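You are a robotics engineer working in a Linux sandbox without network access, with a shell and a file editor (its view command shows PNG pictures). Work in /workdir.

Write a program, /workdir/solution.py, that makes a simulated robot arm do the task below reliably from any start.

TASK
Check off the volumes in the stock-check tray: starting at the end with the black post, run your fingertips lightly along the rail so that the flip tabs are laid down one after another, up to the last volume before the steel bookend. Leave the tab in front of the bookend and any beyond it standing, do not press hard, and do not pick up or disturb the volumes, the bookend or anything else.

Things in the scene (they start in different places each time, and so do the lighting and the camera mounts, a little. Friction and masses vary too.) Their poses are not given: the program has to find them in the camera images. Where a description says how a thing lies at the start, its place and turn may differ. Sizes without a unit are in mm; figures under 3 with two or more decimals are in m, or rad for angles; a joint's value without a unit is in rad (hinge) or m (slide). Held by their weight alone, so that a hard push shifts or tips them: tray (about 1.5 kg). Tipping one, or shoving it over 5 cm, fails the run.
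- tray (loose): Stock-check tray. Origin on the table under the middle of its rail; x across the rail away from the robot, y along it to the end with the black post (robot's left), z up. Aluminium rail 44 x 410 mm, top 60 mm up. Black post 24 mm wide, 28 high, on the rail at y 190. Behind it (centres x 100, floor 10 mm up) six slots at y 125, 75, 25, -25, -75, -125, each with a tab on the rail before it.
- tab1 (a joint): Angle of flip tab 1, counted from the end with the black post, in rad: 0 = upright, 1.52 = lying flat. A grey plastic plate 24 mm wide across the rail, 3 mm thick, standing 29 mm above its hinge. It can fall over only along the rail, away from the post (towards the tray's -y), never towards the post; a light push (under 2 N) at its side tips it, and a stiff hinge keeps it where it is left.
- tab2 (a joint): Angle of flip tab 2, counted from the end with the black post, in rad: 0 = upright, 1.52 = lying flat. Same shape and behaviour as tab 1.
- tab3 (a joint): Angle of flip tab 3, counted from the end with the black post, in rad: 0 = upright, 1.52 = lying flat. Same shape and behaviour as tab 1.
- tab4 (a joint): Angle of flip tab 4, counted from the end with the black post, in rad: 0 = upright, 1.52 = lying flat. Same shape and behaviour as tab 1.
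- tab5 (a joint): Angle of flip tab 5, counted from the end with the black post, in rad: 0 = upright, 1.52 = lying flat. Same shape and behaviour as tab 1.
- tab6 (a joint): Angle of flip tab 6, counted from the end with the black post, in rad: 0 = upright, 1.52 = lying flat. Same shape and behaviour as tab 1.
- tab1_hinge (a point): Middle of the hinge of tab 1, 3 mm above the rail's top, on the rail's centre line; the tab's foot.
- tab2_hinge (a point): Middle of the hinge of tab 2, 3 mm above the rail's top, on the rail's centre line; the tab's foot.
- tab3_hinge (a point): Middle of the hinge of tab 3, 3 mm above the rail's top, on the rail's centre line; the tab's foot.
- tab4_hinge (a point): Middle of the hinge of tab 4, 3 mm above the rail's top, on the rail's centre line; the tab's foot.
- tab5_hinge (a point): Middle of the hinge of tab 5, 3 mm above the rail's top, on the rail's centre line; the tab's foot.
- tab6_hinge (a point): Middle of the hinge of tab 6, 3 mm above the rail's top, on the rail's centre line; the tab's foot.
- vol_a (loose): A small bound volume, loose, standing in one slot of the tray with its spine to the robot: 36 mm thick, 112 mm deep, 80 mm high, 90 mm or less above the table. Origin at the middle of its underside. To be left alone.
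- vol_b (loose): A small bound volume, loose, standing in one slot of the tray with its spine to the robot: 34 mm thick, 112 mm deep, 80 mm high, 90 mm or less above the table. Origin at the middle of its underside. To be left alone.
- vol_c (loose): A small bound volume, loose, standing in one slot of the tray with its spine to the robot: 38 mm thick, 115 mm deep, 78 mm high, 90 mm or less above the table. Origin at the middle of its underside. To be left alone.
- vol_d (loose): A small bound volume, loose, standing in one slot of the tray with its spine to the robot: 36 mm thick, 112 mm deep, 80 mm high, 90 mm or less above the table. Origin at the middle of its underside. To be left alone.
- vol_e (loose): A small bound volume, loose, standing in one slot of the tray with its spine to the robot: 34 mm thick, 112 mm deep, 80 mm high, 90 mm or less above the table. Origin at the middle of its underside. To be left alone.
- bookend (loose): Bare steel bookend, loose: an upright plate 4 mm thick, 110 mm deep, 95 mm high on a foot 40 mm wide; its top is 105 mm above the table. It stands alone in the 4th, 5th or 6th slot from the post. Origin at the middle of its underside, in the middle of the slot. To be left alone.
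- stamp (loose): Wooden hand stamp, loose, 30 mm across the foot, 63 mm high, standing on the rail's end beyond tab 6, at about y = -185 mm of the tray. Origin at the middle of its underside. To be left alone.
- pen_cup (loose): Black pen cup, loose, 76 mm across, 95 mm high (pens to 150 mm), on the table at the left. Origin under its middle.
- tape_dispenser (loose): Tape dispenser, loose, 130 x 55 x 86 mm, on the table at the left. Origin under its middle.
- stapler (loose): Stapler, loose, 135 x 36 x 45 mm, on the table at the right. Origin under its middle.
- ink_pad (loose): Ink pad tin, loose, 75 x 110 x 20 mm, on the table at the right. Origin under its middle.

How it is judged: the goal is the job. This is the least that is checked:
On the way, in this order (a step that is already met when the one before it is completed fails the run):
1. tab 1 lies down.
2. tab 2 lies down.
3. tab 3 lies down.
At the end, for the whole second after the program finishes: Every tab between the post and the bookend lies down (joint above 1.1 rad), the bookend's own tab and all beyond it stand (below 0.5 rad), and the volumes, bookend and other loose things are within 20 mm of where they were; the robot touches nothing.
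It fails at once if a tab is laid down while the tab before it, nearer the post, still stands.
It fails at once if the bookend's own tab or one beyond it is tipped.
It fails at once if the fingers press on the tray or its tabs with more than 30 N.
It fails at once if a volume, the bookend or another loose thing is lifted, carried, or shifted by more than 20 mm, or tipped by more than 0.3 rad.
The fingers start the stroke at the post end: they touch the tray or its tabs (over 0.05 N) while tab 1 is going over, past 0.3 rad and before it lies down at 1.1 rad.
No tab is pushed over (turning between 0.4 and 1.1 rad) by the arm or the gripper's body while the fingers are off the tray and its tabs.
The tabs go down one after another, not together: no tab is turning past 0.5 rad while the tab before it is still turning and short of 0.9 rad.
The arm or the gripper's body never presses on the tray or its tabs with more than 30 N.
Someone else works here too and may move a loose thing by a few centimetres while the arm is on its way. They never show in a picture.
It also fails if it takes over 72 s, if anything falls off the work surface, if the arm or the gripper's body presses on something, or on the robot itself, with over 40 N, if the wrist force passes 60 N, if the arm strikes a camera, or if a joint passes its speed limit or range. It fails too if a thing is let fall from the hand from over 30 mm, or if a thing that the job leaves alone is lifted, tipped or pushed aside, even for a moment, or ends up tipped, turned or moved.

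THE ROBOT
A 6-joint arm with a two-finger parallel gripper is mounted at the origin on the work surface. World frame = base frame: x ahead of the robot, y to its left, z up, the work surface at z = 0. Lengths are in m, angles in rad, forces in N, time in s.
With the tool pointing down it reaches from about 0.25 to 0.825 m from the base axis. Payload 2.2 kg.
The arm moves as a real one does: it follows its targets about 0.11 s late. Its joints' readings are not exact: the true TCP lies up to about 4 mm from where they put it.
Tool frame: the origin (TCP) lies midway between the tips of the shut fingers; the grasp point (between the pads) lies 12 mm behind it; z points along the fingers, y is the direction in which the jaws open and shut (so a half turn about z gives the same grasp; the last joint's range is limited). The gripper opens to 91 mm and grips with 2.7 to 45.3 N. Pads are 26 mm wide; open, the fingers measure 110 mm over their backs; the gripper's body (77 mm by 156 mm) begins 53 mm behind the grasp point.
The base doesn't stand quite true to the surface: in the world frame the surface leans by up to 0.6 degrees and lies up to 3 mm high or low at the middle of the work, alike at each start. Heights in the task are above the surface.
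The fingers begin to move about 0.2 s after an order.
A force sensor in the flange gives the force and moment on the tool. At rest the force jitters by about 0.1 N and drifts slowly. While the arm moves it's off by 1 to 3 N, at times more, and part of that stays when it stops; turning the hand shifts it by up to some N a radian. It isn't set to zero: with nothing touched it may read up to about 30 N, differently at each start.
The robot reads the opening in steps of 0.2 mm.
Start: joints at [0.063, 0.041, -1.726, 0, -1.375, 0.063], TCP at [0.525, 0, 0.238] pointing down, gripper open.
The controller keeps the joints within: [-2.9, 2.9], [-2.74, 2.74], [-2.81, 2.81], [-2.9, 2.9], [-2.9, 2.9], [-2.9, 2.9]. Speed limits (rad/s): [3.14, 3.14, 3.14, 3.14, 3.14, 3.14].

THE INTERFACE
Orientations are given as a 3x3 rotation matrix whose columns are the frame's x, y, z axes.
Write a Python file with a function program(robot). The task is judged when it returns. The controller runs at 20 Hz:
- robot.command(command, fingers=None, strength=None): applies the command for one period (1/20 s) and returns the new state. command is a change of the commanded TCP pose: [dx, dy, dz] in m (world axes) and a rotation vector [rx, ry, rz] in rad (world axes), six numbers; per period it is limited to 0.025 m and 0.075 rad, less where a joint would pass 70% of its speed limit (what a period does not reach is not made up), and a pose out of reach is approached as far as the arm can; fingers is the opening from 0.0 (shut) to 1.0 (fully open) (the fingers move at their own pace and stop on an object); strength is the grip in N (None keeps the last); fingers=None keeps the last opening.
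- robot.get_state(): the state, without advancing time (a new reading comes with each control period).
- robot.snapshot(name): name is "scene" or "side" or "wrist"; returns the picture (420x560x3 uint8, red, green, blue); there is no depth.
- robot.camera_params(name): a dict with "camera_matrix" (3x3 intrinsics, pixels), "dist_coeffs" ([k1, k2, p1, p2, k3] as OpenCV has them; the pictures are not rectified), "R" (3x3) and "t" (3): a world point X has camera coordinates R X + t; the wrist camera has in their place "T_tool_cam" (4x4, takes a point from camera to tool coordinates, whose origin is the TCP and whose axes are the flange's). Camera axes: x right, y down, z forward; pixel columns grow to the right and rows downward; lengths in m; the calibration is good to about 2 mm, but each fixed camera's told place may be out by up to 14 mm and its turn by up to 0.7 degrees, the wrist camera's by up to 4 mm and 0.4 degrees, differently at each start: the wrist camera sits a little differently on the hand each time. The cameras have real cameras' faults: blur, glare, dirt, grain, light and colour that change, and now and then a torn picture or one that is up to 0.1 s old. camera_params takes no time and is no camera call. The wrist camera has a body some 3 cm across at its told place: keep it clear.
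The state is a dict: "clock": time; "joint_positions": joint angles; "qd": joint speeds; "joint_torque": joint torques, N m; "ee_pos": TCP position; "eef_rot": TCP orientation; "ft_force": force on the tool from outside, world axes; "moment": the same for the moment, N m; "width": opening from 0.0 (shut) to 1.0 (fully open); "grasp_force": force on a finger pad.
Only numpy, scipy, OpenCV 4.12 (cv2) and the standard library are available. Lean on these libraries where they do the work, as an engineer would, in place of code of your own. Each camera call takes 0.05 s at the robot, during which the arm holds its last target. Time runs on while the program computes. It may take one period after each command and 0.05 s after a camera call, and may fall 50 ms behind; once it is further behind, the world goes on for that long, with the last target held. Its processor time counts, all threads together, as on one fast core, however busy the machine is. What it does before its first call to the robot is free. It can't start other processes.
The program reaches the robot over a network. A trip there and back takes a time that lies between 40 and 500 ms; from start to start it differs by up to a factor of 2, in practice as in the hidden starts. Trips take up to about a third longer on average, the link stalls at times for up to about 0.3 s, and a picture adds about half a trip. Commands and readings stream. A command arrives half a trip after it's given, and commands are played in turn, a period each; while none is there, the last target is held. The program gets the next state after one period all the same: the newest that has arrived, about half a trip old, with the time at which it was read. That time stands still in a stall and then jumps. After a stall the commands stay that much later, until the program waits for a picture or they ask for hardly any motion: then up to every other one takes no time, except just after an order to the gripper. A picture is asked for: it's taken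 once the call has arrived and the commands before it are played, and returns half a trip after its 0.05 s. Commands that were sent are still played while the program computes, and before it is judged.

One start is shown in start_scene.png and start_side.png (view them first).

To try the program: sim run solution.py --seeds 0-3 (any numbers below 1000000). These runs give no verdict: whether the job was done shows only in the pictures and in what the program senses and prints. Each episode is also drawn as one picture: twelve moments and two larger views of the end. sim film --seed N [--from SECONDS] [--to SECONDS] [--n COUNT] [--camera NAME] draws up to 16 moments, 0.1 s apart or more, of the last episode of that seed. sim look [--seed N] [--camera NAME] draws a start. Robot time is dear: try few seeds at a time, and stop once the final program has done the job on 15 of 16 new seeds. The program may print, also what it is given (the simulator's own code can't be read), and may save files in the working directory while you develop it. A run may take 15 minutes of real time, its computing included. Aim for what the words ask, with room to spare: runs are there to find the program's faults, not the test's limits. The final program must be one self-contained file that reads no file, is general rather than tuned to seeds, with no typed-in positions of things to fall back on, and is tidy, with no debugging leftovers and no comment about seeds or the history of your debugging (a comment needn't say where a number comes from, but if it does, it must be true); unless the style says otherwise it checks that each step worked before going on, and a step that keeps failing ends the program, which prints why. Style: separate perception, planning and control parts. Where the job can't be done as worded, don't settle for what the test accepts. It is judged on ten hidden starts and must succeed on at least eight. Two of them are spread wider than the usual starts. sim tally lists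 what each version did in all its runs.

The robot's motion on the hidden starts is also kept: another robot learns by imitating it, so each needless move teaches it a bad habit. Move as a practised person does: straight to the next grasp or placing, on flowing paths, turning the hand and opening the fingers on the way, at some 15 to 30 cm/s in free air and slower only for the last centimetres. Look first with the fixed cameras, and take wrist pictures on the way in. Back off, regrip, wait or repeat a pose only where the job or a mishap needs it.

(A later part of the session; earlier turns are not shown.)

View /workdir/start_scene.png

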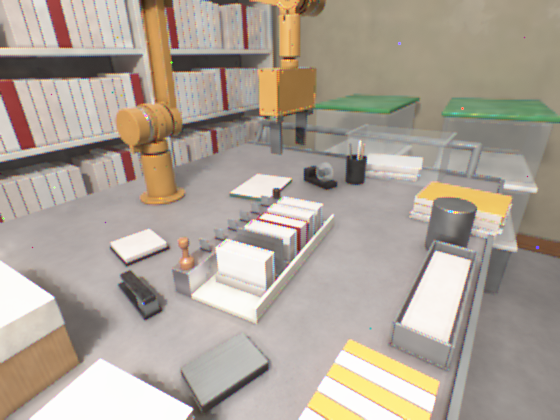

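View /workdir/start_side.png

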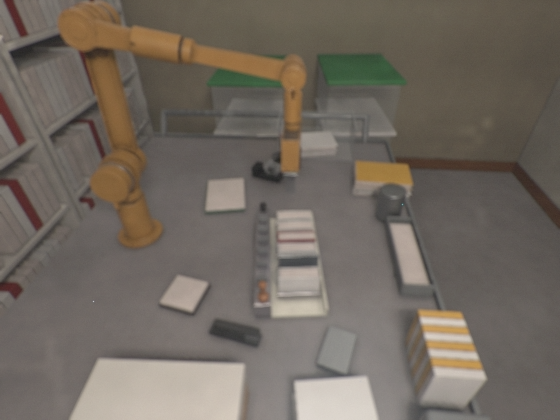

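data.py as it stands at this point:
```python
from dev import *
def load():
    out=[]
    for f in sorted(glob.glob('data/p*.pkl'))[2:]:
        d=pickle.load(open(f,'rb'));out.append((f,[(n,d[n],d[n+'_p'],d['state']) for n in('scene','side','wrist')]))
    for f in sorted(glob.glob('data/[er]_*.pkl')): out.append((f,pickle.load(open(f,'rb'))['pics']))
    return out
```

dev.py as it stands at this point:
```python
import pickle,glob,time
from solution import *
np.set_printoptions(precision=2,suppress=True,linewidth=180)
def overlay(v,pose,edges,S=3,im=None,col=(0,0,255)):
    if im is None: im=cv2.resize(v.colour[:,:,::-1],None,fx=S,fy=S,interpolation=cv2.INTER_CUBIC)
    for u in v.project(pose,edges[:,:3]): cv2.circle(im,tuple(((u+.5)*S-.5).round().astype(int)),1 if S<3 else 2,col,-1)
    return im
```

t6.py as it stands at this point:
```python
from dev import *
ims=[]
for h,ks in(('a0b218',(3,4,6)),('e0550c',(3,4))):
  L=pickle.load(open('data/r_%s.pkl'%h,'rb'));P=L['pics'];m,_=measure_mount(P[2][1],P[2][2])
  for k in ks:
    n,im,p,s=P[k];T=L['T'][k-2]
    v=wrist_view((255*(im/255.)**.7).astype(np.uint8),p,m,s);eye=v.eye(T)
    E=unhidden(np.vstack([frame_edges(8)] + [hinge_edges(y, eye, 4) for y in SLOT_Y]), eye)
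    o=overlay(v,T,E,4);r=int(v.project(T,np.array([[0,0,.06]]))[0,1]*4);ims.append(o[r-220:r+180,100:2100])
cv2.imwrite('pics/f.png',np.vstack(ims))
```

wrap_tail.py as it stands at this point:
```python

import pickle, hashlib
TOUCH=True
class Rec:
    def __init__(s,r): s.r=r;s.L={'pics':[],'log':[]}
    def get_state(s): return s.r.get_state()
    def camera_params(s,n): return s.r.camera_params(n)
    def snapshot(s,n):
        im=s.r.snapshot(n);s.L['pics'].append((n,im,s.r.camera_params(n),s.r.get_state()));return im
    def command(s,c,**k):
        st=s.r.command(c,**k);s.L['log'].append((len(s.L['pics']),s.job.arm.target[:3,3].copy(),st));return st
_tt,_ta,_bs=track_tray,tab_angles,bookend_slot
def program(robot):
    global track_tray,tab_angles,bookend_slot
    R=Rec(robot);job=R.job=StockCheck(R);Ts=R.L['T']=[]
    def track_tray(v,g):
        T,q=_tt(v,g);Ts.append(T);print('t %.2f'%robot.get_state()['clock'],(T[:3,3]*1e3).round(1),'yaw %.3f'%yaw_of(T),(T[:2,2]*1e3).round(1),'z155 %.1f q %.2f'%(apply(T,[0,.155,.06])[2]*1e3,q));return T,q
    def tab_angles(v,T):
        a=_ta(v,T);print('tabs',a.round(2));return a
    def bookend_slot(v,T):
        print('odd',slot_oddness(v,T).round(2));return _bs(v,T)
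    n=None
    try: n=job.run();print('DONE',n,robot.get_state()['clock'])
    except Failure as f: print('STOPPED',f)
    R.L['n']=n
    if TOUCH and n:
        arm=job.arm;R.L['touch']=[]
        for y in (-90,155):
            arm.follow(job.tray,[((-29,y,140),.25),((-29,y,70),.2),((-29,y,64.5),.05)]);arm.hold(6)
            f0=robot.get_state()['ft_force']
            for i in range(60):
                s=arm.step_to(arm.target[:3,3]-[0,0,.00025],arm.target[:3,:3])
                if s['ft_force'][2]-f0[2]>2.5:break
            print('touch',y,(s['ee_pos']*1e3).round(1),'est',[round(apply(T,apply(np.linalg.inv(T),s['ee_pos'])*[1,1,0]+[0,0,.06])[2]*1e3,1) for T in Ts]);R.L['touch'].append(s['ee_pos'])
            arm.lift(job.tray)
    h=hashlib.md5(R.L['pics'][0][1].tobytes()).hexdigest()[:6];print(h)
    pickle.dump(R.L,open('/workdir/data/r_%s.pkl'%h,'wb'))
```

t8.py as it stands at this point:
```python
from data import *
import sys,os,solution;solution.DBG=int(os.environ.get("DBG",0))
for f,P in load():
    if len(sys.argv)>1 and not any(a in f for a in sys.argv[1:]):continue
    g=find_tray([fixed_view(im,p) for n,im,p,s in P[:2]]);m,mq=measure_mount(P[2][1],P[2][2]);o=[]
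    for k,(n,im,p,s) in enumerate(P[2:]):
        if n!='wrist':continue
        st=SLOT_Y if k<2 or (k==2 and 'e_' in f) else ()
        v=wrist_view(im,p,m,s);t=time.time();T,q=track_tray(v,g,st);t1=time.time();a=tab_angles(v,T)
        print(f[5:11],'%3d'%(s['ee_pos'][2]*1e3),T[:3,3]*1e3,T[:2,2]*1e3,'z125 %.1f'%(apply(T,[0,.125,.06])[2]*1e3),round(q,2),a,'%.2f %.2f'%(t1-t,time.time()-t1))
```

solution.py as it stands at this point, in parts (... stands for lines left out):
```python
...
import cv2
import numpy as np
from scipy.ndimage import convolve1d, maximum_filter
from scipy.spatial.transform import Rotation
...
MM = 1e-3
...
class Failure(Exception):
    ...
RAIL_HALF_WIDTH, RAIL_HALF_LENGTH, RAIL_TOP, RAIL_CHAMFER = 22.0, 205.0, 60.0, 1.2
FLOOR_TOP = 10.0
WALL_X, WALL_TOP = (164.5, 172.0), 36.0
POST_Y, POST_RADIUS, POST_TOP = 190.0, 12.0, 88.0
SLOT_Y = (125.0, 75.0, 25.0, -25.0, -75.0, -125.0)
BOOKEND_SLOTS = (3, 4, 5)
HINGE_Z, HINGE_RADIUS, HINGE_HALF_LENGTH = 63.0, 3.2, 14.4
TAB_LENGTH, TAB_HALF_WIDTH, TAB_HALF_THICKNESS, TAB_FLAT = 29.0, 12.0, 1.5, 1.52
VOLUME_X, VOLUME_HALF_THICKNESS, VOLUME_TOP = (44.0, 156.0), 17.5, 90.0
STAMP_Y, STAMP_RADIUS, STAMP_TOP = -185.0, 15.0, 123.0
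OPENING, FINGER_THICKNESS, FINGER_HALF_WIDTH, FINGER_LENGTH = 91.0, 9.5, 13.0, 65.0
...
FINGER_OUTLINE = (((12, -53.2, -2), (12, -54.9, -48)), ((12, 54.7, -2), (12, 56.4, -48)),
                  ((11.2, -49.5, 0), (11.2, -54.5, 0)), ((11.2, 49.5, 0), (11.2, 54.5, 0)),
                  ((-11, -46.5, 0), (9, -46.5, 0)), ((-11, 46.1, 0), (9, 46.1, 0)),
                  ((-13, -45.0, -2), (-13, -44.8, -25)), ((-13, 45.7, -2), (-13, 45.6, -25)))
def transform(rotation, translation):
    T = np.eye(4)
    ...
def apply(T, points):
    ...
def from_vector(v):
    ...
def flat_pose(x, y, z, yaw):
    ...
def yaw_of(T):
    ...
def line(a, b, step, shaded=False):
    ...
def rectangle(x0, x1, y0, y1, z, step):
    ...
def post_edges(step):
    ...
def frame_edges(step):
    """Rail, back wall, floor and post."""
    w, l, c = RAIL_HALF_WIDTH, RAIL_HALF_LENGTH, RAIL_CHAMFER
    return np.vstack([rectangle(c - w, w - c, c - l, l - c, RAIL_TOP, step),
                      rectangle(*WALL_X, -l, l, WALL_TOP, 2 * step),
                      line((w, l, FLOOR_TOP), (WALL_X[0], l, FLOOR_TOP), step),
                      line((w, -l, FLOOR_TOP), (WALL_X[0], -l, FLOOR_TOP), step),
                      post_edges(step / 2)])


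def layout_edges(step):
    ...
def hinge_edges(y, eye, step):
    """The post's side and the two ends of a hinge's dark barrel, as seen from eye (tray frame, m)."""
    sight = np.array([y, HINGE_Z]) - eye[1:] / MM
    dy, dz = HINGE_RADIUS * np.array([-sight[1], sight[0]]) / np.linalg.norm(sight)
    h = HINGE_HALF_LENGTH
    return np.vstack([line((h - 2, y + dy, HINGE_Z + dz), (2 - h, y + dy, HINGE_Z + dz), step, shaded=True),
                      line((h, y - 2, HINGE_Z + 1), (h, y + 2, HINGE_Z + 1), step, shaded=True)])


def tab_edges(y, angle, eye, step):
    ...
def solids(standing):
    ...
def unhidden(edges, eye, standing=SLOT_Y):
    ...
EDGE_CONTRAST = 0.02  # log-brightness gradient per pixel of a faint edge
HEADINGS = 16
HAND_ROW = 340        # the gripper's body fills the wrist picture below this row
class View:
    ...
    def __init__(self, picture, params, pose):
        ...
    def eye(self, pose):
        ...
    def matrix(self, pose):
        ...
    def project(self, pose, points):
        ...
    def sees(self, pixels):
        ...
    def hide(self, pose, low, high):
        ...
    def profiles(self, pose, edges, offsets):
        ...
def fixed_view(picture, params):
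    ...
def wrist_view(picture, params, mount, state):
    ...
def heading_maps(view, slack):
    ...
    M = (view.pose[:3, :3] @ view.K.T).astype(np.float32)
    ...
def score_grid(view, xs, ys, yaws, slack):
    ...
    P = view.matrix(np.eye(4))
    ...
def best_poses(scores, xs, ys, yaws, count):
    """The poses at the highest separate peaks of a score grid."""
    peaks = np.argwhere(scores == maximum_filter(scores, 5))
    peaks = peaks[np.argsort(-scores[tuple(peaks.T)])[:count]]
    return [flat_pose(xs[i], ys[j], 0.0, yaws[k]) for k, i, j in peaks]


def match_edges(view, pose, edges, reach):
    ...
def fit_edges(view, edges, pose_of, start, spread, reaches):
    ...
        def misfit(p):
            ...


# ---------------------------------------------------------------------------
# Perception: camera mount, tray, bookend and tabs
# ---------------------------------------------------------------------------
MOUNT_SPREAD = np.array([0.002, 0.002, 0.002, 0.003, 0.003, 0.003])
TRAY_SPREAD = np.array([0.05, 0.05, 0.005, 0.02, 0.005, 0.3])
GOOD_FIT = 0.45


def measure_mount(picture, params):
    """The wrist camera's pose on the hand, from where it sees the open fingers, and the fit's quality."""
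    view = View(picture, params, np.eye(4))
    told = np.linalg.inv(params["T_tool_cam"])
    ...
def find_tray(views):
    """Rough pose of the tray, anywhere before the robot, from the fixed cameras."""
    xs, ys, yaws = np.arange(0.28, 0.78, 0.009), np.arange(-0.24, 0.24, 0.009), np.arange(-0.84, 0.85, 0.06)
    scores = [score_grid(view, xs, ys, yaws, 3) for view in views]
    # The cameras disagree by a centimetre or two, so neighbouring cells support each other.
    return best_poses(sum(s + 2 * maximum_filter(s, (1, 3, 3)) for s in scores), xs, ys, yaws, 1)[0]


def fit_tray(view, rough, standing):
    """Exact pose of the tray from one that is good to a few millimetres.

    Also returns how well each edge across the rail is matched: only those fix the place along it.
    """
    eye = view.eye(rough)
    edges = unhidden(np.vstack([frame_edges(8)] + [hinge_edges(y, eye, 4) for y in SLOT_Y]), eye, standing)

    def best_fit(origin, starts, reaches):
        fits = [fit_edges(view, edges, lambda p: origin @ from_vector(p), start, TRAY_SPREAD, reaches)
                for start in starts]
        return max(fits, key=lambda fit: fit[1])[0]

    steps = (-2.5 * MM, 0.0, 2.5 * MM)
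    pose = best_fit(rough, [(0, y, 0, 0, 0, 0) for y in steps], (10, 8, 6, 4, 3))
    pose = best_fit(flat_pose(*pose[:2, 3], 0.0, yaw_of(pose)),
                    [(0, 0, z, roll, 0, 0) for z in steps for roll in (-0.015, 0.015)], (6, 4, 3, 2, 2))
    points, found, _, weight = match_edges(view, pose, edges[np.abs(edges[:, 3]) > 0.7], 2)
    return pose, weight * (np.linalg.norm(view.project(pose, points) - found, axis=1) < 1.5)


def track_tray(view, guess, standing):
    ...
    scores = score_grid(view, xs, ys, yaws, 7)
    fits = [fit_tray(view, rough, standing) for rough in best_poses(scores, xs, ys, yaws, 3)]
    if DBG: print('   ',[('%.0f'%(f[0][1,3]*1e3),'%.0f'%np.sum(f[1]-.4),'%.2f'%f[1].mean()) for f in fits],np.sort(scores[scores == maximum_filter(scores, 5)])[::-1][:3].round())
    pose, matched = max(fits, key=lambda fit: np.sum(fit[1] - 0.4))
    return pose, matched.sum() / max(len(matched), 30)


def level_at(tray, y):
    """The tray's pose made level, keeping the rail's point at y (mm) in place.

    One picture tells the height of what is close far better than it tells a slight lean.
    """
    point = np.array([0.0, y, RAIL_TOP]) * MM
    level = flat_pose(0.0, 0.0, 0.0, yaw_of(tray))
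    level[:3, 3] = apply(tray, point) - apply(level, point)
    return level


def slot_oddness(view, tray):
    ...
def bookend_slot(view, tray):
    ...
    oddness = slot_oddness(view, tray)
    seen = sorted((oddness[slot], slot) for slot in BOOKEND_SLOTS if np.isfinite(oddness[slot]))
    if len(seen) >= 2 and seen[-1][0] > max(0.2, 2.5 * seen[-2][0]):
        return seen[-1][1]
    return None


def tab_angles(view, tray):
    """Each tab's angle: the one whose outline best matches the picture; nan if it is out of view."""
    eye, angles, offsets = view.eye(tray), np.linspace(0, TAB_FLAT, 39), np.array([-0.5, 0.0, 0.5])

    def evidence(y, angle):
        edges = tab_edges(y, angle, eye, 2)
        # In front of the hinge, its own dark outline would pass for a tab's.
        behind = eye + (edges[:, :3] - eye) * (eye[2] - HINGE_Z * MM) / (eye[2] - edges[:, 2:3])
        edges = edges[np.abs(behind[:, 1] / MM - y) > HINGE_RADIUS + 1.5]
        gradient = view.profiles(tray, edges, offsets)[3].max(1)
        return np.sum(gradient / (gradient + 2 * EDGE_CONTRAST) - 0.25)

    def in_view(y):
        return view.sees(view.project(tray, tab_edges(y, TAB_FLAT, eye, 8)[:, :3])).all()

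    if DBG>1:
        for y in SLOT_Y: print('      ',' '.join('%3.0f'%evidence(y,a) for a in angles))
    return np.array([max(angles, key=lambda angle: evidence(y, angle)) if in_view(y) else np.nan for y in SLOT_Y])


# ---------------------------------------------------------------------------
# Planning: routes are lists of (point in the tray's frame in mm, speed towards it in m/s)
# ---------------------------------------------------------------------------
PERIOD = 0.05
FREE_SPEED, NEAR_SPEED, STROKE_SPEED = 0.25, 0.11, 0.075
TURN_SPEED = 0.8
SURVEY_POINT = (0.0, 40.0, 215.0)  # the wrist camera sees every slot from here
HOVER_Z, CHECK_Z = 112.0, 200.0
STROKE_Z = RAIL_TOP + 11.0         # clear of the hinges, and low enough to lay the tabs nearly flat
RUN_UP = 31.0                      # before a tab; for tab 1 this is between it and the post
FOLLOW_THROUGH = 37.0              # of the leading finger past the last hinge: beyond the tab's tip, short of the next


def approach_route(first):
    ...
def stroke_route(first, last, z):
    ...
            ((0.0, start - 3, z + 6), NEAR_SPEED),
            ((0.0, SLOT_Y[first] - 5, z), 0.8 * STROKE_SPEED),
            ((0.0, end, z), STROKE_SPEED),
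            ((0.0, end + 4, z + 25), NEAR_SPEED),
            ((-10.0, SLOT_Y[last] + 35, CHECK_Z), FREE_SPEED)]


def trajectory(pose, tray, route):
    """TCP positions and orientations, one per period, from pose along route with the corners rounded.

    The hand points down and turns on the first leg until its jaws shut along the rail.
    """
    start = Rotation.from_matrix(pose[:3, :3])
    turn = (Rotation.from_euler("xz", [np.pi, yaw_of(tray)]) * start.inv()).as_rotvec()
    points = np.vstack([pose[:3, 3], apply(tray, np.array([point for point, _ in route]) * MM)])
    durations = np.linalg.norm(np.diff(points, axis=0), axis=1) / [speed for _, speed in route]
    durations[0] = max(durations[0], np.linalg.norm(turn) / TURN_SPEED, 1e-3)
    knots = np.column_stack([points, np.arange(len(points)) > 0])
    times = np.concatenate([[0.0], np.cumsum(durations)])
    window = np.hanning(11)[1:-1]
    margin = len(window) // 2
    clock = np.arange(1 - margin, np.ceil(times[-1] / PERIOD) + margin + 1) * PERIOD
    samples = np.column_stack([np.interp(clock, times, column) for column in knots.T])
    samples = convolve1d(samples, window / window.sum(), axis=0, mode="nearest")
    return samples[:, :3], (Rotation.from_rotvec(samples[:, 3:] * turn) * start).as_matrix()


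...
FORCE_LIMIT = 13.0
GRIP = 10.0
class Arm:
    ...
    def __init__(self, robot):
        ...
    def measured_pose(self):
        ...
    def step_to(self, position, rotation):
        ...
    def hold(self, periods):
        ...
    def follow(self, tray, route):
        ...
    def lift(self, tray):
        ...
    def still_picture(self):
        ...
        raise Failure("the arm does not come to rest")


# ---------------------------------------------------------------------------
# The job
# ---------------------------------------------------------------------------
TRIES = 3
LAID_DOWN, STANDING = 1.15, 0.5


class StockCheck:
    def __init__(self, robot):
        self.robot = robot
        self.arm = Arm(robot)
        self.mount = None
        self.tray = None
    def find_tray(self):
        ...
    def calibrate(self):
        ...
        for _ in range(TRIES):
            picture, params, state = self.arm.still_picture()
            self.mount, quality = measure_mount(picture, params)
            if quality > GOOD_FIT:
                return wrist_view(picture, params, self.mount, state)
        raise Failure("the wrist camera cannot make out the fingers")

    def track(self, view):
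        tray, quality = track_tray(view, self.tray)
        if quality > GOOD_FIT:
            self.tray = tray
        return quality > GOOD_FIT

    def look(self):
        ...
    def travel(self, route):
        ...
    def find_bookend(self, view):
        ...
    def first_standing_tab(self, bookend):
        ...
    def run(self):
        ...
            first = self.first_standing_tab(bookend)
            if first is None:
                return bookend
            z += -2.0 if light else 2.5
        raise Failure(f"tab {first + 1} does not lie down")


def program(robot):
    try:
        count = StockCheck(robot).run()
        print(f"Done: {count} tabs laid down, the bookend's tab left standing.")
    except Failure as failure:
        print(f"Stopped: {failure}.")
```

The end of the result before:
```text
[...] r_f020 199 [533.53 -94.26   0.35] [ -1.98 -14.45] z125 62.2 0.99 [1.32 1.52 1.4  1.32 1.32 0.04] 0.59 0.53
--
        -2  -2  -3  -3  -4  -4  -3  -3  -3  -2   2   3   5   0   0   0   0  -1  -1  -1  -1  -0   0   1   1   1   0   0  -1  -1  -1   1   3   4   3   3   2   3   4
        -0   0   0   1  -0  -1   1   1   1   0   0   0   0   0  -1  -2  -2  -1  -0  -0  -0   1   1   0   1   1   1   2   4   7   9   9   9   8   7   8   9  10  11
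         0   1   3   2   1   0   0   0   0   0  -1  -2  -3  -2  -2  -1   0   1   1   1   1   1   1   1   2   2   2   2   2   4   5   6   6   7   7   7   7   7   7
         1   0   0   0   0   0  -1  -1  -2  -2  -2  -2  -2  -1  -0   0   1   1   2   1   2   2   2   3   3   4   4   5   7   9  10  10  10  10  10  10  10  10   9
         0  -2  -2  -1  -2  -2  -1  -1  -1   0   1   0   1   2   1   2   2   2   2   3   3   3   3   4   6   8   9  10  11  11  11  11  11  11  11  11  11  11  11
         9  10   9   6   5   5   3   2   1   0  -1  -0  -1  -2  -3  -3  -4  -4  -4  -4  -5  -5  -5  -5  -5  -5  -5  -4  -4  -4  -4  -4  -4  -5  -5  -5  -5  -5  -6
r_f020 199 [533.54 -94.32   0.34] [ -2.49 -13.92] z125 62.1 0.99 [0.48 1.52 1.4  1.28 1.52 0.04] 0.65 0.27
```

```bash
cd /workdir; python3 - <<'E'
import re
s=open('solution.py').read()
def rep(a,b):
    global s
    assert a in s,a
    s=s.replace(a,b)
s=re.sub(r"    if DBG: print.*\n","",s);s=re.sub(r"    if DBG>1:\n.*\n","",s);rep("DBG=0\n","")
rep("GOOD_FIT = 0.45","GOOD_FIT = 0.6\nLAID_DOWN, STANDING = 1.15, 0.5")
rep("TRIES = 3\nLAID_DOWN, STANDING = 1.15, 0.5\n","TRIES = 3\nMOVED = 12 * MM\n")
rep('''def tab_angles(view, tray):
    """Each tab's angle: the one whose outline best matches the picture; nan if it is out of view."""
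''','''def tab_angles(view, tray, laid):
    """Each tab's angle: the one whose outline best matches the picture; nan if it is out of view.

    Shadows make faint outlines too, so in a near tie the first `laid` tabs lie and the others stand.
    """
''')
rep("HINGE_RADIUS + 1.5]","HINGE_RADIUS + 2.5]")
a=s.index("    def in_view(y):");b=s.index("# ------",a)
s=s[:a]+'''    def best_angle(tab, y):
        if not view.sees(view.project(tray, tab_edges(y, TAB_FLAT, eye, 8)[:, :3])).all():
            return np.nan
        expected = angles > LAID_DOWN if tab < laid else angles < STANDING
        return angles[np.argmax([evidence(y, angle) for angle in angles] + 1.5 * expected)]

    return np.array([best_angle(tab, y) for tab, y in enumerate(SLOT_Y)])


'''+s[b:]
a=s.index("HOVER_Z, CHECK_Z");b=s.index("def trajectory")
s=s[:a]+'''START_Y, HOVER_Z = 156.0, 112.0    # above the gap between the post and tab 1
STROKE_Z = RAIL_TOP + 10.5         # clear of the hinges, and low enough to lay the tabs nearly flat
FOLLOW_THROUGH = 37.0              # of the leading finger past the last hinge: beyond the tab's tip, short of the next


def approach_route():
    return [((0.0, START_Y, HOVER_Z), FREE_SPEED)]


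def check_route(count):
    """To where the wrist camera sees the first count tabs and the next."""
    return [((-10.0, SLOT_Y[count - 1] + 35, 160.0 + 10 * count), FREE_SPEED)]


def stroke_route(count, z):
    """Down behind the post, along the rail at height z over the first count tabs, and away."""
    end = SLOT_Y[count - 1] - FOLLOW_THROUGH + FINGER_THICKNESS
    return [((0.0, START_Y, HOVER_Z), NEAR_SPEED),
            ((0.0, START_Y - 3, z + 6), NEAR_SPEED),
            ((0.0, SLOT_Y[0] - 5, z), 0.8 * STROKE_SPEED),
            ((0.0, end, z), STROKE_SPEED),
            ((0.0, end + 4, z + 25), NEAR_SPEED)] + check_route(count)


'''+s[b:]
a=s.index("    def track(self, view)");b=s.index("def program")
s=s[:a]+'''    def track(self, view, standing=SLOT_Y):
        tray, quality = track_tray(view, self.tray, standing)
        if quality > GOOD_FIT:
            self.tray = tray
        return quality > GOOD_FIT

    def look(self, standing=SLOT_Y):
        """Updates the tray's pose from a new wrist picture, and returns the view."""
        for attempt in range(TRIES):
            if attempt == TRIES - 1:
                self.find_tray()
            picture, params, state = self.arm.still_picture()
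            view = wrist_view(picture, params, self.mount, state)
            if self.track(view, standing):
                return view
        raise Failure("the wrist camera cannot make out the tray")

    def follow(self, route):
        return self.arm.follow(level_at(self.tray, SLOT_Y[0]), route)

    def travel(self, route):
        if not self.follow(route):
            raise Failure("the hand met something on its way")

    def find_bookend(self, view):
        """The bookend's slot, from view if that shows it and otherwise from above the tray."""
        slot = bookend_slot(view, self.tray) if self.track(view) else None
        for point in SURVEY_POINTS:
            if slot is None:
                self.travel([(point, FREE_SPEED)])
                slot = bookend_slot(self.look(), self.tray)
        if slot is None:
            raise Failure("cannot tell which slot holds the bookend")
        return slot

    def approach(self):
        """Brings the fingertips above the start of the stroke, following the tray if someone moves it."""
        start = np.array([0.0, START_Y, HOVER_Z]) * MM
        for _ in range(TRIES + 1):
            aim = apply(self.tray, start)
            self.travel(approach_route())
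            self.look()
            if np.linalg.norm((apply(self.tray, start) - aim)[:2]) < MOVED:
                return
        raise Failure("the tray does not stay in place")

    def lowest_angle(self, count):
        """Checks that the bookend's tab stands, and returns the smallest angle of the count tabs before it."""
        for _ in range(TRIES):
            angles = tab_angles(self.look(SLOT_Y[count:]), self.tray, count)
            if np.isnan(angles[:count + 1]).any():
                self.travel(check_route(count))
            elif angles[count] < STANDING:
                return angles[:count].min()
        raise Failure(f"a tab is out of view or the bookend's tab is tipped, angles {angles.round(2)}")

    def run(self):
        self.find_tray()
        count = self.find_bookend(self.calibrate())
        z = STROKE_Z
        for _ in range(TRIES):
            self.approach()
            light = self.follow(stroke_route(count, z))
            if not light:
                self.travel(check_route(count))
            angle = self.lowest_angle(count)
            if angle > LAID_DOWN:
                return count
            if not light:
                z += 3.0
            elif angle > STANDING:
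                z -= 2.5
        raise Failure(f"a tab stays at {angle:.2f} rad after {TRIES} strokes")


'''+s[b:]
rep("SURVEY_POINT = (0.0, 40.0, 215.0)  # the wrist camera sees every slot from here","SURVEY_POINTS = ((0.0, 40.0, 215.0), (10.0, -40.0, 200.0))  # the wrist camera sees the far slots from here")
open('solution.py','w').write(s)
s=open('wrap_tail.py').read()
s=s.replace("track_tray(v,g):","track_tray(v,g,st):").replace("_tt(v,g)","_tt(v,g,st)").replace("tab_angles(v,T):","tab_angles(v,T,n):").replace("_ta(v,T)","_ta(v,T,n)").replace("z155","z125").replace("[0,.155,.06]","[0,.125,.06]")
s=s.replace("TOUCH=True","TOUCH=True\nnp.set_printoptions(suppress=True)").replace("for y in (-90,155)","for y in (-90,125)").replace("job.tray","level_at(job.tray,125)").replace("(-29,y,64.5)","(-29,y,63)").replace("(-29,","(-30,")
open('wrap_tail.py','w').write(s)
E
cat > t11.py <<'E'
from data import *
for f,P in load():
    if 'r_' not in f: continue
    m,mq=measure_mount(P[2][1],P[2][2]);L=pickle.load(open(f,'rb'));n={'a0b2':4,'bb0f':5,'cd42':3,'d9f7':5,'e055':3,'f020':5}[f[7:11]]
    for k,(_,im,p,s) in enumerate(P[2:]):
        if s['ee_pos'][2]>.15:
            v=wrist_view(im,p,m,s);T,q=track_tray(v,L['T'][k],SLOT_Y[n:] if k else SLOT_Y);print(f,k,n,tab_angles(v,T,n))
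E
OMP_NUM_THREADS=1 python3 t11.py
```

```text
data/r_a0b218.pkl 0 4 [0.12 0.   0.12 0.28 0.2  0.08]
data/r_a0b218.pkl 2 4 [1.2  1.16 1.16 1.04 0.2  0.08]
data/r_a0b218.pkl 4 4 [1.32 1.32 1.32 1.24 0.2  0.08]
data/r_a0b218.pkl 6 4 [1.32 1.4  1.44 1.44 0.2  0.08]
data/r_bb0f5f.pkl 0 5 [0.04 0.84 0.68  nan  nan  nan]
data/r_bb0f5f.pkl 2 5 [1.52 1.52 1.28 1.24 1.28 0.16]
data/r_bb0f5f.pkl 3 5 [1.52 1.52 1.28 1.24 1.2  0.16]
data/r_bb0f5f.pkl 4 5 [1.48 1.52 1.28 1.28 1.2  0.16]
data/r_cd4232.pkl 0 3 [1.52 1.52 1.52  nan 0.2  0.12]
data/r_cd4232.pkl 2 3 [1.28 1.44 1.2  0.16 0.2  0.08]
data/r_cd4232.pkl 4 3 [1.36 1.28 1.28 0.16 0.2  0.08]
data/r_cd4232.pkl 6 3 [1.44 1.52 1.52 0.16 0.2  0.08]
data/r_d9f74a.pkl 0 5 [ nan 0.12 0.   0.36  nan  nan]
data/r_d9f74a.pkl 2 5 [1.52 1.52 1.28 1.16 1.2  0.04]
data/r_d9f74a.pkl 3 5 [1.52 1.52 1.28 1.16 1.2  0.04]
data/r_d9f74a.pkl 4 5 [1.52 1.52 1.28 1.16 1.2  0.04]
data/r_e0550c.pkl 0 3 [0.12 0.04 0.32 0.2  0.16 0.04]
data/r_e0550c.pkl 2 3 [1.36 1.32 1.16 0.   0.16 0.08]
data/r_e0550c.pkl 4 3 [1.36 1.36 1.2  0.04 0.2  0.08]
data/r_e0550c.pkl 6 3 [1.36 1.28 1.48 0.04 0.16 0.08]
data/r_f0207d.pkl 0 5 [0.   0.28 0.2  0.2  0.04 0.  ]
data/r_f0207d.pkl 2 5 [1.36 1.52 1.52 1.36 1.32 0.04]
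data/r_f0207d.pkl 3 5 [1.32 1.52 1.4  1.32 1.32 0.04]
data/r_f0207d.pkl 4 5 [1.52 1.52 1.4  1.28 1.52 0.04]
```

```bash
cd /workdir; mkdir -p data/old; mv data/r_* data/old/; cat solution.py wrap_tail.py > devrun.py; sim run devrun.py --seeds 2-7 | sed 's/np.float64//g'
cat > t12.py <<'E'
from dev import *
import sys
for f in sorted(glob.glob('data/r_*.pkl')):
    L=pickle.load(open(f,'rb'))
    if 'touch' not in L: continue
    T=L['T'][-1];Ti=np.linalg.inv(T);k=len(L['pics'])-1
    P=np.array([s['ee_pos'] for n,c,s in L['log'] if n==k]);Q=apply(Ti,P)*1e3;a,b=L['touch']
    rail=a[2]+(Q[:,1]+90)/215*(b[2]-a[2]);h=(P[:,2]-rail)*1e3;e=Q[:,1].argmin()
    print(f,L['n'],'clearance at y=',{y:round(float(np.interp(-y,-Q[:e,1],h[:e])),1) for y in(140,134,125,110,85,60,35,10,-15,-40,-65,-90) if y>Q[e,1]},'end d %.1f'%(SLOT_Y[L['n']-1]-Q[e,1]+9.5),'x',Q[:e,0].min().round(1),Q[:e,0].max().round(1))
E
python3 t12.py
```

```text
seed 2: ran (18.22 s, 0.85 s of it while the program computed)
  peaks (forces smoothed over 0.04 s; joint_speed as a share of its limit): {'wrist_N': 13.06, 'joint_speed': 0.21}
  printed:
    t 1.28 [475.9 -33.3   0.2] yaw -0.213 [ -8.2 -10.5] z125 61.7 q 0.93
    odd [0.09 0.05 0.03 0.4  0.03 0.07]
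    t 3.08 [473.  -33.6  -2.6] yaw -0.215 [ -5.2 -17. ] z125 59.6 q 0.95
    t 7.53 [475.6 -33.   -0.2] yaw -0.213 [ -7.8 -13.9] z125 61.7 q 0.96
    tabs [1.24 1.32 1.2  0.2  0.2  0.08]
    DONE 3 7.575
    touch -90 [ 427.2 -115.6   59.6] est [(59.0), (55.8), (58.3)]
    touch 125 [472.6  94.7  61.1] est [(61.6), (59.6), (61.5)]
    cd4232
seed 3: ran (18.49 s, 0.75 s of it while the program computed)
  peaks (forces smoothed over 0.04 s; joint_speed as a share of its limit): {'wrist_N': 12.69, 'joint_speed': 0.15}
  printed:
    t 1.31 [582.4 -10.6   1.4] yaw 0.033 [ -0.3 -13. ] z125 63.0 q 0.86
    odd [0.08 0.03 0.02 0.77 0.02 0.02]
    t 3.27 [581.3 -11.3  -1.6] yaw 0.029 [ -2.1 -21.5] z125 61.1 q 0.95
    t 7.68 [581.9 -10.8  -0.7] yaw 0.030 [ -2.4 -23.3] z125 62.2 q 0.81
    tabs [1.2  1.16 1.28 0.   0.2  0.08]
    DONE 3 7.6833
    touch -90 [ 554.8 -103.1   60.2] est [(60.2), (56.4), (57.1)]
    touch 125 [548.4 112.1  61.5] est [(63.0), (61.0), (62.1)]
    e0550c
seed 4: ran (20.09 s, 0.7 s of it while the program computed)
  peaks (forces smoothed over 0.04 s; joint_speed as a share of its limit): {'wrist_N': 16.27, 'joint_speed': 0.21}
  printed:
    t 1.45 [453.8 -23.7   0.1] yaw -0.214 [ -4.8 -15.7] z125 62.1 q 0.89
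    odd [0.07 0.02 0.02 0.03 0.02 0.63]
    t 3.42 [452.6 -24.2  -3.6] yaw -0.214 [ -3.3 -20.1] z125 59.0 q 0.95
    t 9.28 [459.8 -24.4   0.1] yaw -0.214 [ -4.3 -16.5] z125 62.3 q 0.98
    tabs [1.32 1.52 1.28 1.2  1.16 0.16]
    DONE 5 9.3167
    touch -90 [ 411.5 -107.    59.7] est [(58.6), (54.6), (58.6)]
    touch 125 [457.1 103.1  61.1] est [(62.1), (59.0), (62.2)]
    bb0f5f
seed 5: ran (19.15 s, 0.93 s of it while the program computed)
  peaks (forces smoothed over 0.04 s; joint_speed as a share of its limit): {'wrist_N': 10.68, 'joint_speed': 0.15}
  printed:
    t 1.23 [548.8  39.7  -1.3] yaw -0.113 [-1.7  0.3] z125 58.6 q 1.00
    odd [0.01 0.03 0.01 0.03 0.66 0.04]
    t 3.30 [548.8  40.   -1. ] yaw -0.118 [ -1.9 -20.9] z125 61.6 q 0.95
    t 8.35 [549.4  40.7   1.6] yaw -0.116 [ -8.1 -12.8] z125 63.2 q 0.95
    tabs [1.24 1.24 1.24 1.2  0.2  0.08]
    DONE 4 8.4
    touch -90 [509.1 -46.   60.4] est [(58.6), (57.2), (60.1)]
    touch 125 [533.9 167.6  61.8] est [(58.6), (61.7), (63.1)]
    a0b218
seed 6: ran (19.28 s, 0.96 s of it while the program computed)
  peaks (forces smoothed over 0.04 s; joint_speed as a share of its limit): {'wrist_N': 11.0, 'joint_speed': 0.16}
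  printed:
    t 1.19 [536.3 -93.9  -1.7] yaw -0.058 [ -0.6 -11.4] z125 59.7 q 0.99
    odd [0.02 0.04 0.03 0.03 0.04 0.54]
    t 2.96 [532.2 -94.1  -2.3] yaw -0.070 [ -1.3 -17.5] z125 59.9 q 0.95
    t 8.75 [533.6 -94.    0.3] yaw -0.068 [ -2.6 -13.1] z125 61.9 q 0.99
    tabs [1.28 1.52 1.4  1.28 1.28 0.04]
    DONE 5 8.8167
    touch -90 [ 497.8 -182.8   59.6] est [(57.3), (56.1), (59.0)]
    touch 125 [512.4  32.1  60.8] est [(59.7), (59.9), (61.9)]
    f0207d
seed 7: ran (19.82 s, 0.48 s of it while the program computed)
  peaks (forces smoothed over 0.04 s; joint_speed as a share of its limit): {'wrist_N': 25.15, 'joint_speed': 0.18}
  printed:
    t 1.23 [457.2  35.2   1.6] yaw -0.142 [ -1.5 -11.1] z125 63.0 q 0.99
    odd [0.02 0.01 0.01 0.02 0.02 0.64]
    t 3.29 [455.7  35.5  -1.4] yaw -0.149 [ -2.9 -17.3] z125 60.8 q 0.87
    t 9.05 [462.8  34.9   0.9] yaw -0.143 [ -2.1 -11.8] z125 62.4 q 0.98
    tabs [1.2  1.28 1.2  1.2  1.16 0.04]
    DONE 5 9.05
    touch -90 [420.5 -50.7  60. ] est [(60.6), (57.0), (59.8)]
    touch 125 [451.2 162.2  61.4] est [(63.0), (60.8), (62.3)]
    d9f74a
seed 2 drawn, picture: /workdir/pics/film_26_2.png
seed 3 drawn, picture: /workdir/pics/film_26_3.png
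seed 4 drawn, picture: /workdir/pics/film_26_4.png
seed 5 drawn, picture: /workdir/pics/film_26_5.png
seed 6 drawn, picture: /workdir/pics/film_26_6.png
seed 7 drawn, picture: /workdir/pics/film_26_7.png
6 run
data/r_a0b218.pkl 4 clearance at y= {140: 12.9, 134: 10.8, 125: 11.0, 110: 11.1, 85: 11.4, 60: 11.6, 35: 11.7, 10: 12.0, -15: 12.0, -40: 12.4} end d 36.2 x -1.8 4.0
data/r_bb0f5f.pkl 5 clearance at y= {140: 11.5, 134: 9.3, 125: 9.2, 110: 9.1, 85: 9.4, 60: 9.7, 35: 9.8, 10: 10.0, -15: 10.1, -40: 10.4, -65: 10.4, -90: 10.6} end d 35.8 x -10.5 -5.5
data/r_cd4232.pkl 3 clearance at y= {140: 11.5, 134: 9.9, 125: 9.9, 110: 9.7, 85: 10.1, 60: 10.3, 35: 10.4, 10: 10.7} end d 36.1 x -4.4 1.1
data/r_d9f74a.pkl 5 clearance at y= {140: 11.9, 134: 10.8, 125: 10.9, 110: 10.7, 85: 10.9, 60: 11.2, 35: 11.3, 10: 11.5, -15: 11.6, -40: 11.9, -65: 12.0, -90: 12.3} end d 35.5 x -9.5 -5.1
data/r_e0550c.pkl 3 clearance at y= {140: 14.1, 134: 12.4, 125: 9.9, 110: 9.8, 85: 11.0, 60: 11.4, 35: 11.4, 10: 11.5} end d 34.8 x -1.5 4.6
data/r_f0207d.pkl 5 clearance at y= {140: 13.6, 134: 12.4, 125: 10.4, 110: 8.6, 85: 10.4, 60: 10.9, 35: 11.0, 10: 10.7, -15: 10.8, -40: 11.4, -65: 11.5, -90: 11.9} end d 34.5 x -3.5 1.5
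```

```bash
cd /workdir; cat > t6.py <<'E'
from dev import *
import sys
ims=[]
for a in sys.argv[1:]:
    h,k=a.split(':');k=int(k)
    L=pickle.load(open(glob.glob('data/r_%s*.pkl'%h)[0],'rb'));P=L['pics'];m,_=measure_mount(P[2][1],P[2][2])
    n,im,p,s=P[k];T=L['T'][k-2]
    v=wrist_view((255*(im/255.)**.7).astype(np.uint8),p,m,s);eye=v.eye(T)
    E=unhidden(np.vstack([frame_edges(8)] + [hinge_edges(y, eye, 4) for y in SLOT_Y]), eye,())
    o=overlay(v,T,E,3);r=max(200,int(v.project(T,np.array([[0,0,.06]]))[0,1]*3));ims.append(o[r-200:r+140])
cv2.imwrite('pics/f.png',np.vstack(ims))
E
python3 t6.py bb0f:4 d9f7:4 e055:4 bb0f:3
```

View /workdir/pics/f.png

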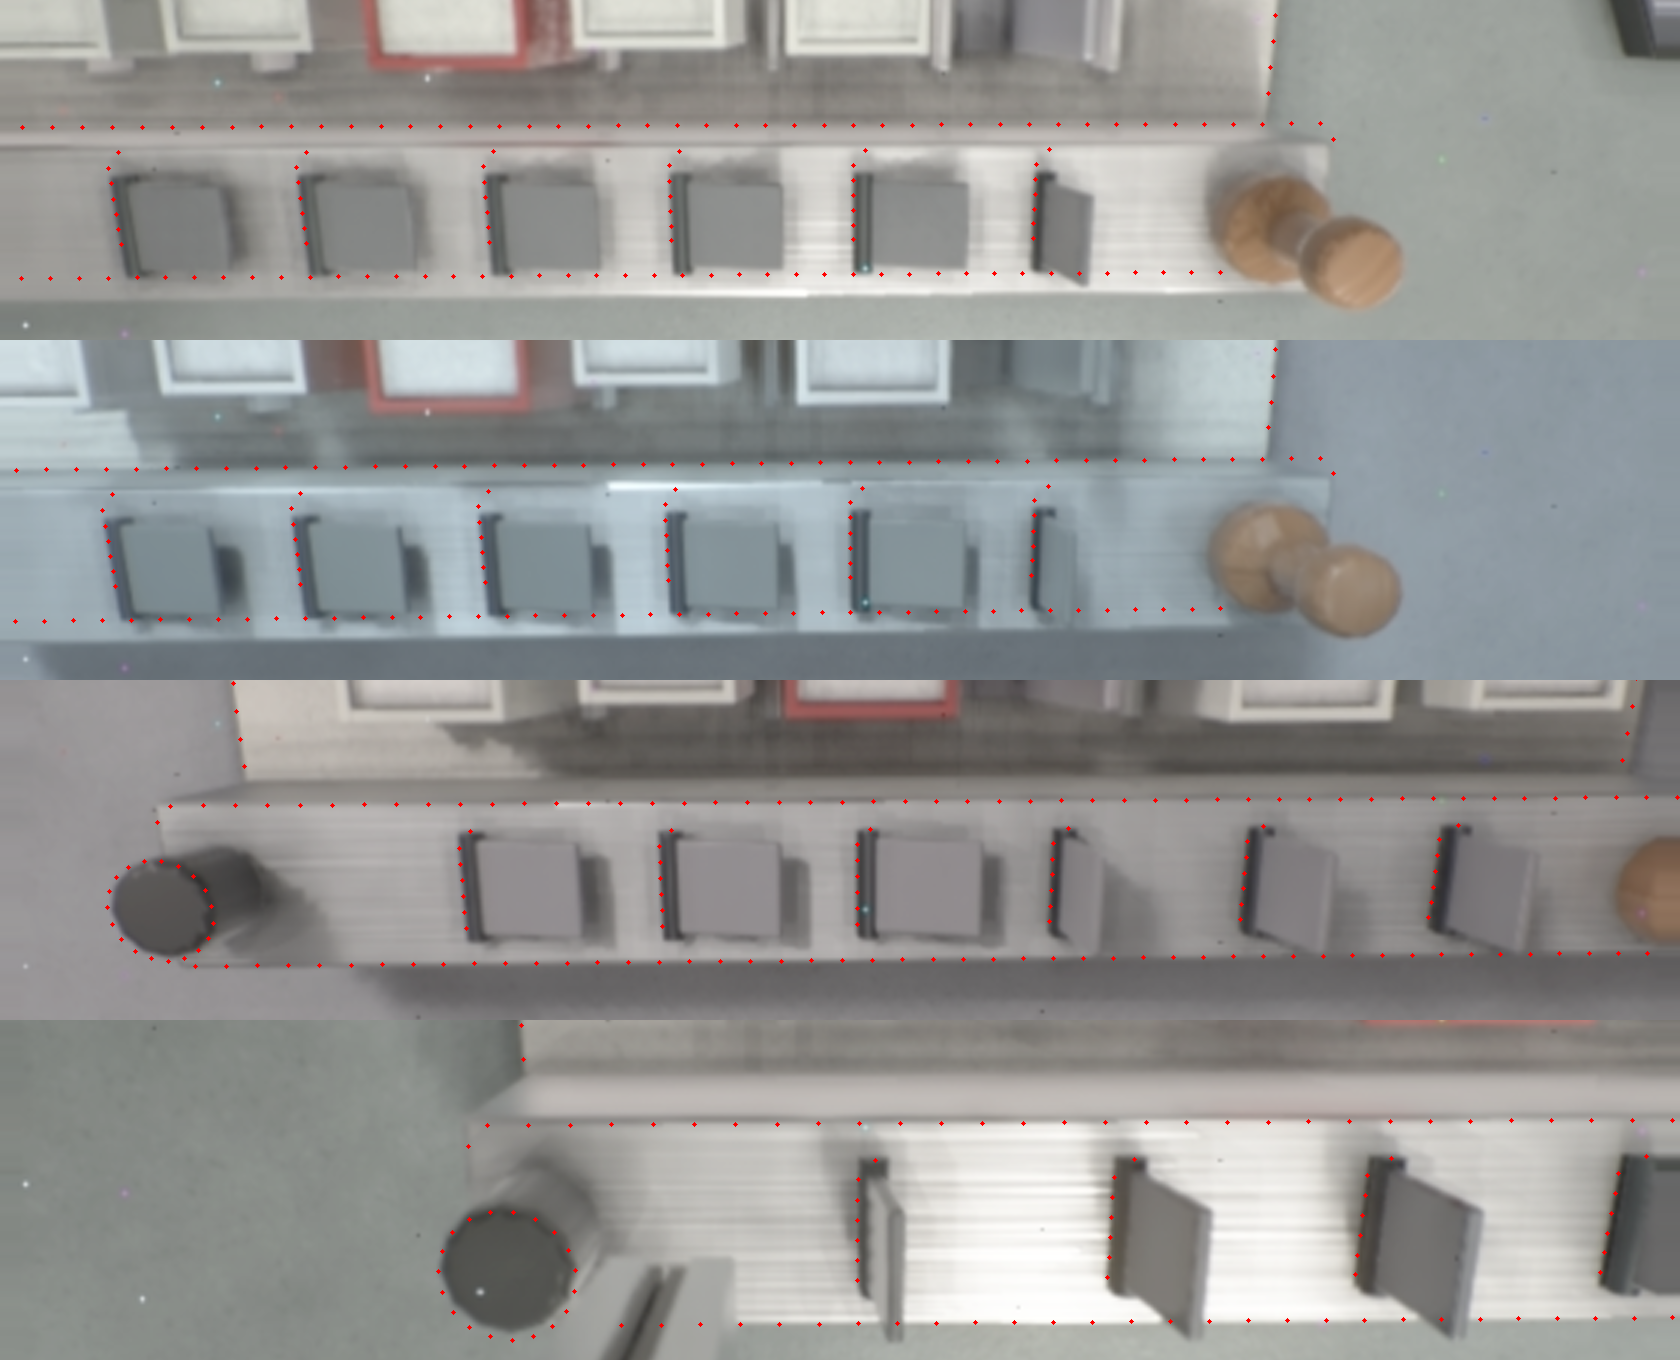

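```bash
cd /workdir; python3 - <<'E'
s=open('solution.py').read()
def rep(a,b):
    global s
    assert a in s,a
    s=s.replace(a,b)
rep('''                      line((w, l, FLOOR_TOP), (WALL_X[0], l, FLOOR_TOP), step),''','''                      line((w, -l, FLOOR_TOP), (w, l, FLOOR_TOP), 2 * step),
                      line((w, l, FLOOR_TOP), (WALL_X[0], l, FLOOR_TOP), step),''')
rep('''(h, y + 2, HINGE_Z + 1), step, shaded=True)])''','''(h, y + 2, HINGE_Z + 1), step / 2, shaded=True),
                      line((-h, y + 2, HINGE_Z + 1), (-h, y - 2, HINGE_Z + 1), step / 2, shaded=True)])''')
rep('''    """The poses at the highest separate peaks of a score grid."""''','''    """The poses and scores at the highest separate peaks of a score grid."""''')
rep("[flat_pose(xs[i], ys[j], 0.0, yaws[k]) for k, i, j in peaks]","[(flat_pose(xs[i], ys[j], 0.0, yaws[k]), scores[k, i, j]) for k, i, j in peaks]")
rep("xs, ys, yaws, 1)[0]","xs, ys, yaws, 1)[0][0]")
a=s.index("def fit_tray");b=s.index("def level_at")
s=s[:a]+'''def fit_tray(view, rough, standing, starts):
    """The best fit of the tray from several starts about the pose rough.

    Also returns how well each edge across the rail is matched: only those fix the place along it.
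    """
    eye = view.eye(rough)
    edges = unhidden(np.vstack([frame_edges(8)] + [hinge_edges(y, eye, 4) for y in SLOT_Y]), eye, standing)
    fits = [fit_edges(view, edges, lambda p: rough @ from_vector(p), start, TRAY_SPREAD, (8, 6, 4, 3, 2))
            for start in starts]
    pose = max(fits, key=lambda fit: fit[1])[0]
    points, found, _, weight = match_edges(view, pose, edges[np.abs(edges[:, 3]) > 0.7], 2)
    return pose, weight * (np.linalg.norm(view.project(pose, points) - found, axis=1) < 1.5)


def track_tray(view, guess, standing):
    """Exact pose of the tray in a wrist picture, within 7 cm of guess, and the fit's quality."""
    span = np.arange(-14, 15) * 0.005
    xs, ys, yaws = guess[0, 3] + span, guess[1, 3] + span, yaw_of(guess) + np.arange(-8, 9) * 0.035
    # The slots repeat, so the tray shifted by one slot scores well too: compare several candidates closely.
    candidates = []
    for rough, score in best_poses(score_grid(view, xs, ys, yaws, 7), xs, ys, yaws, 3):
        pose, matched = fit_tray(view, rough, standing, [(0, y * MM, 0, 0, 0, 0) for y in (-2.5, 0, 2.5)])
        candidates.append((score + np.sum(matched - 0.4), pose))
    pose = max(candidates, key=lambda candidate: candidate[0])[1]
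    starts = [(x * MM, 0, z * MM, roll, 0, 0) for x in (-5, 0, 5) for z in (-2, 2) for roll in (-0.015, 0.015)]
    pose, matched = fit_tray(view, flat_pose(*pose[:2, 3], 0.0, yaw_of(pose)), standing, starts)
    return pose, matched.sum() / max(len(matched), 30)


'''+s[b:]
rep("STROKE_Z = RAIL_TOP + 10.5         # clear of the hinges, and low enough to lay the tabs nearly flat","STROKE_Z = RAIL_TOP + 9.5          # clear of the hinges, and low enough to lay the tabs nearly flat\nDIP = 1.0                          # allowed for at tab 1, where the arm dips as it turns into the stroke")
rep("START_Y - 3, z + 6)","START_Y - 3, z + 7)");rep("SLOT_Y[0] - 5, z)","SLOT_Y[0] - 5, z + DIP)")
open('solution.py','w').write(s)
E
cat > t8.py <<'E'
from data import *
import sys
from multiprocessing import Pool
def one(a):
    f,P=a;out=''
    g=find_tray([fixed_view(im,p) for n,im,p,s in P[:2]]);m,mq=measure_mount(P[2][1],P[2][2]);n=pickle.load(open(f,'rb')).get('n') or 0
    for k,(c,im,p,s) in enumerate(P[2:]):
        if c!='wrist':continue
        last=k==len(P)-3 and k>0
        v=wrist_view(im,p,m,s);T,q=track_tray(v,g,SLOT_Y[n:] if last else SLOT_Y)
        out+='%s %3d %s %s yaw %.3f z125 %.1f q %.2f %s\n'%(f[5:11],s['ee_pos'][2]*1e3,T[:3,3]*1e3,T[:2,2]*1e3,yaw_of(T),apply(T,[0,.125,.06])[2]*1e3,q,tab_angles(v,T,n) if last else '')
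    return out
print(''.join(Pool(4).map(one,[a for a in load() if len(sys.argv)<2 or any(x in a[0] for x in sys.argv[1:])])))
E
OMP_NUM_THREADS=1 python3 t8.py
```

```text
p02_2e 237 [589.98  13.83   1.41] [  2.21 -10.77] yaw 0.222 z125 62.8 q 0.93 
p03_c9 237 [582.45 -10.57   1.32] [ -0.49 -13.23] yaw 0.033 z125 63.0 q 0.88 
p04_83 237 [453.83 -23.69   0.14] [ -4.02 -15.76] yaw -0.214 z125 62.2 q 0.89 
p05_d1 237 [548.72  39.68  -1.37] [-1.56 -0.22] yaw -0.114 z125 58.7 q 1.00 
p06_7c 237 [532.86 -93.2   -1.44] [ -2.39 -19.02] yaw -0.069 z125 60.9 q 0.91 
p07_27 237 [457.22  35.13   1.64] [ -0.53 -11.15] yaw -0.142 z125 63.0 q 0.99 
p08_6f 237 [489.96 -30.88   0.71] [ -1.57 -10.02] yaw 0.135 z125 61.9 q 0.98 
p09_b2 237 [500.97  20.77   1.73] [-3.4  -9.81] yaw 0.132 z125 62.9 q 0.90 
p10_52 237 [531.43  35.56   1.02] [ -5.04 -14.05] yaw -0.180 z125 62.9 q 0.99 
p11_a7 237 [436.65  14.29   1.17] [-2.31 -8.94] yaw -0.242 z125 62.3 q 0.89 
e_3668 237 [589.99  13.86   1.41] [  2.2  -10.82] yaw 0.222 z125 62.8 q 0.93 
e_3668 112 [589.2   12.6   -0.91] [  0.03 -16.53] yaw 0.217 z125 61.1 q 0.97 
e_3668  68 [589.78  12.38   0.06] [  1.04 -17.4 ] yaw 0.218 z125 62.2 q 0.89 
e_3668 189 [590.32  12.93   0.87] [ -3.98 -11.6 ] yaw 0.219 z125 62.2 q 0.92 [1.28 1.32 1.24 1.32 1.24 0.04]
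e_7a2b 237 [545.59   2.46   1.44] [ -3.19 -14.74] yaw -0.248 z125 63.3 q 0.92 
e_7a2b 112 [544.39   2.34  -2.03] [ -4.76 -22.38] yaw -0.252 z125 60.8 q 0.97 
e_7a2b  66 [543.94   2.08  -2.46] [ -9.86 -28.05] yaw -0.254 z125 61.2 q 0.81 
e_7a2b 188 [544.7    2.81  -1.19] [ -4.49 -22.59] yaw -0.250 z125 61.7 q 0.95 [1.32 1.24 1.36 0.2  0.   0.08]
r_a0b2 237 [548.76  39.7   -1.36] [-1.64 -0.31] yaw -0.114 z125 58.7 q 1.00 
r_a0b2 111 [547.71  40.1   -1.22] [ -5.01 -20.6 ] yaw -0.118 z125 61.4 q 0.97 
r_a0b2 202 [549.19  40.82   1.73] [ -5.6  -12.88] yaw -0.116 z125 63.4 q 0.94 [1.24 1.24 1.24 1.2  0.2  0.12]
r_bb0f 237 [453.84 -23.69   0.13] [ -4.04 -15.8 ] yaw -0.214 z125 62.2 q 0.89 
r_bb0f 115 [452.55 -24.18  -3.62] [ -2.83 -20.32] yaw -0.214 z125 58.9 q 0.95 
r_bb0f 209 [453.86 -23.14   0.47] [ -3.97 -17.53] yaw -0.213 z125 62.7 q 1.00 [1.52 1.52 1.32 1.32 1.52 0.16]
r_cd42 237 [475.93 -33.27   0.3 ] [ -7.55 -10.66] yaw -0.213 z125 61.8 q 0.91 
r_cd42 115 [472.98 -33.52  -2.58] [ -4.95 -17.57] yaw -0.216 z125 59.7 q 0.95 
r_cd42 190 [475.98 -33.2   -0.08] [-12.59 -10.46] yaw -0.213 z125 61.5 q 0.96 [1.2  1.32 1.2  0.16 0.2  0.08]
r_d9f7 237 [457.21  35.15   1.64] [ -0.52 -11.36] yaw -0.142 z125 63.0 q 0.99 
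r_d9f7 116 [455.6   35.48  -1.41] [ -1.69 -17.94] yaw -0.149 z125 60.8 q 0.87 
r_d9f7 211 [457.04  35.61   1.06] [ -2.27 -11.34] yaw -0.140 z125 62.5 q 1.00 [1.52 1.52 1.16 1.24 1.16 0.04]
r_e055 237 [582.46 -10.64   1.36] [ -0.53 -13.04] yaw 0.033 z125 63.0 q 0.86 
r_e055 115 [581.3  -11.29  -1.57] [ -2.87 -22.09] yaw 0.028 z125 61.2 q 0.95 
r_e055 191 [581.9  -10.81  -0.68] [ -3.02 -23.4 ] yaw 0.029 z125 62.2 q 0.81 [1.2  1.16 1.28 0.   0.2  0.08]
r_f020 237 [532.82 -93.2   -1.37] [ -2.41 -18.76] yaw -0.069 z125 61.0 q 0.91 
r_f020 113 [532.22 -94.14  -2.29] [ -1.78 -17.51] yaw -0.070 z125 59.9 q 0.95 
r_f020 210 [533.62 -93.99   0.31] [ -1.66 -13.64] yaw -0.069 z125 62.0 q 0.99 [1.28 1.52 1.4  1.28 1.28 0.04]
```

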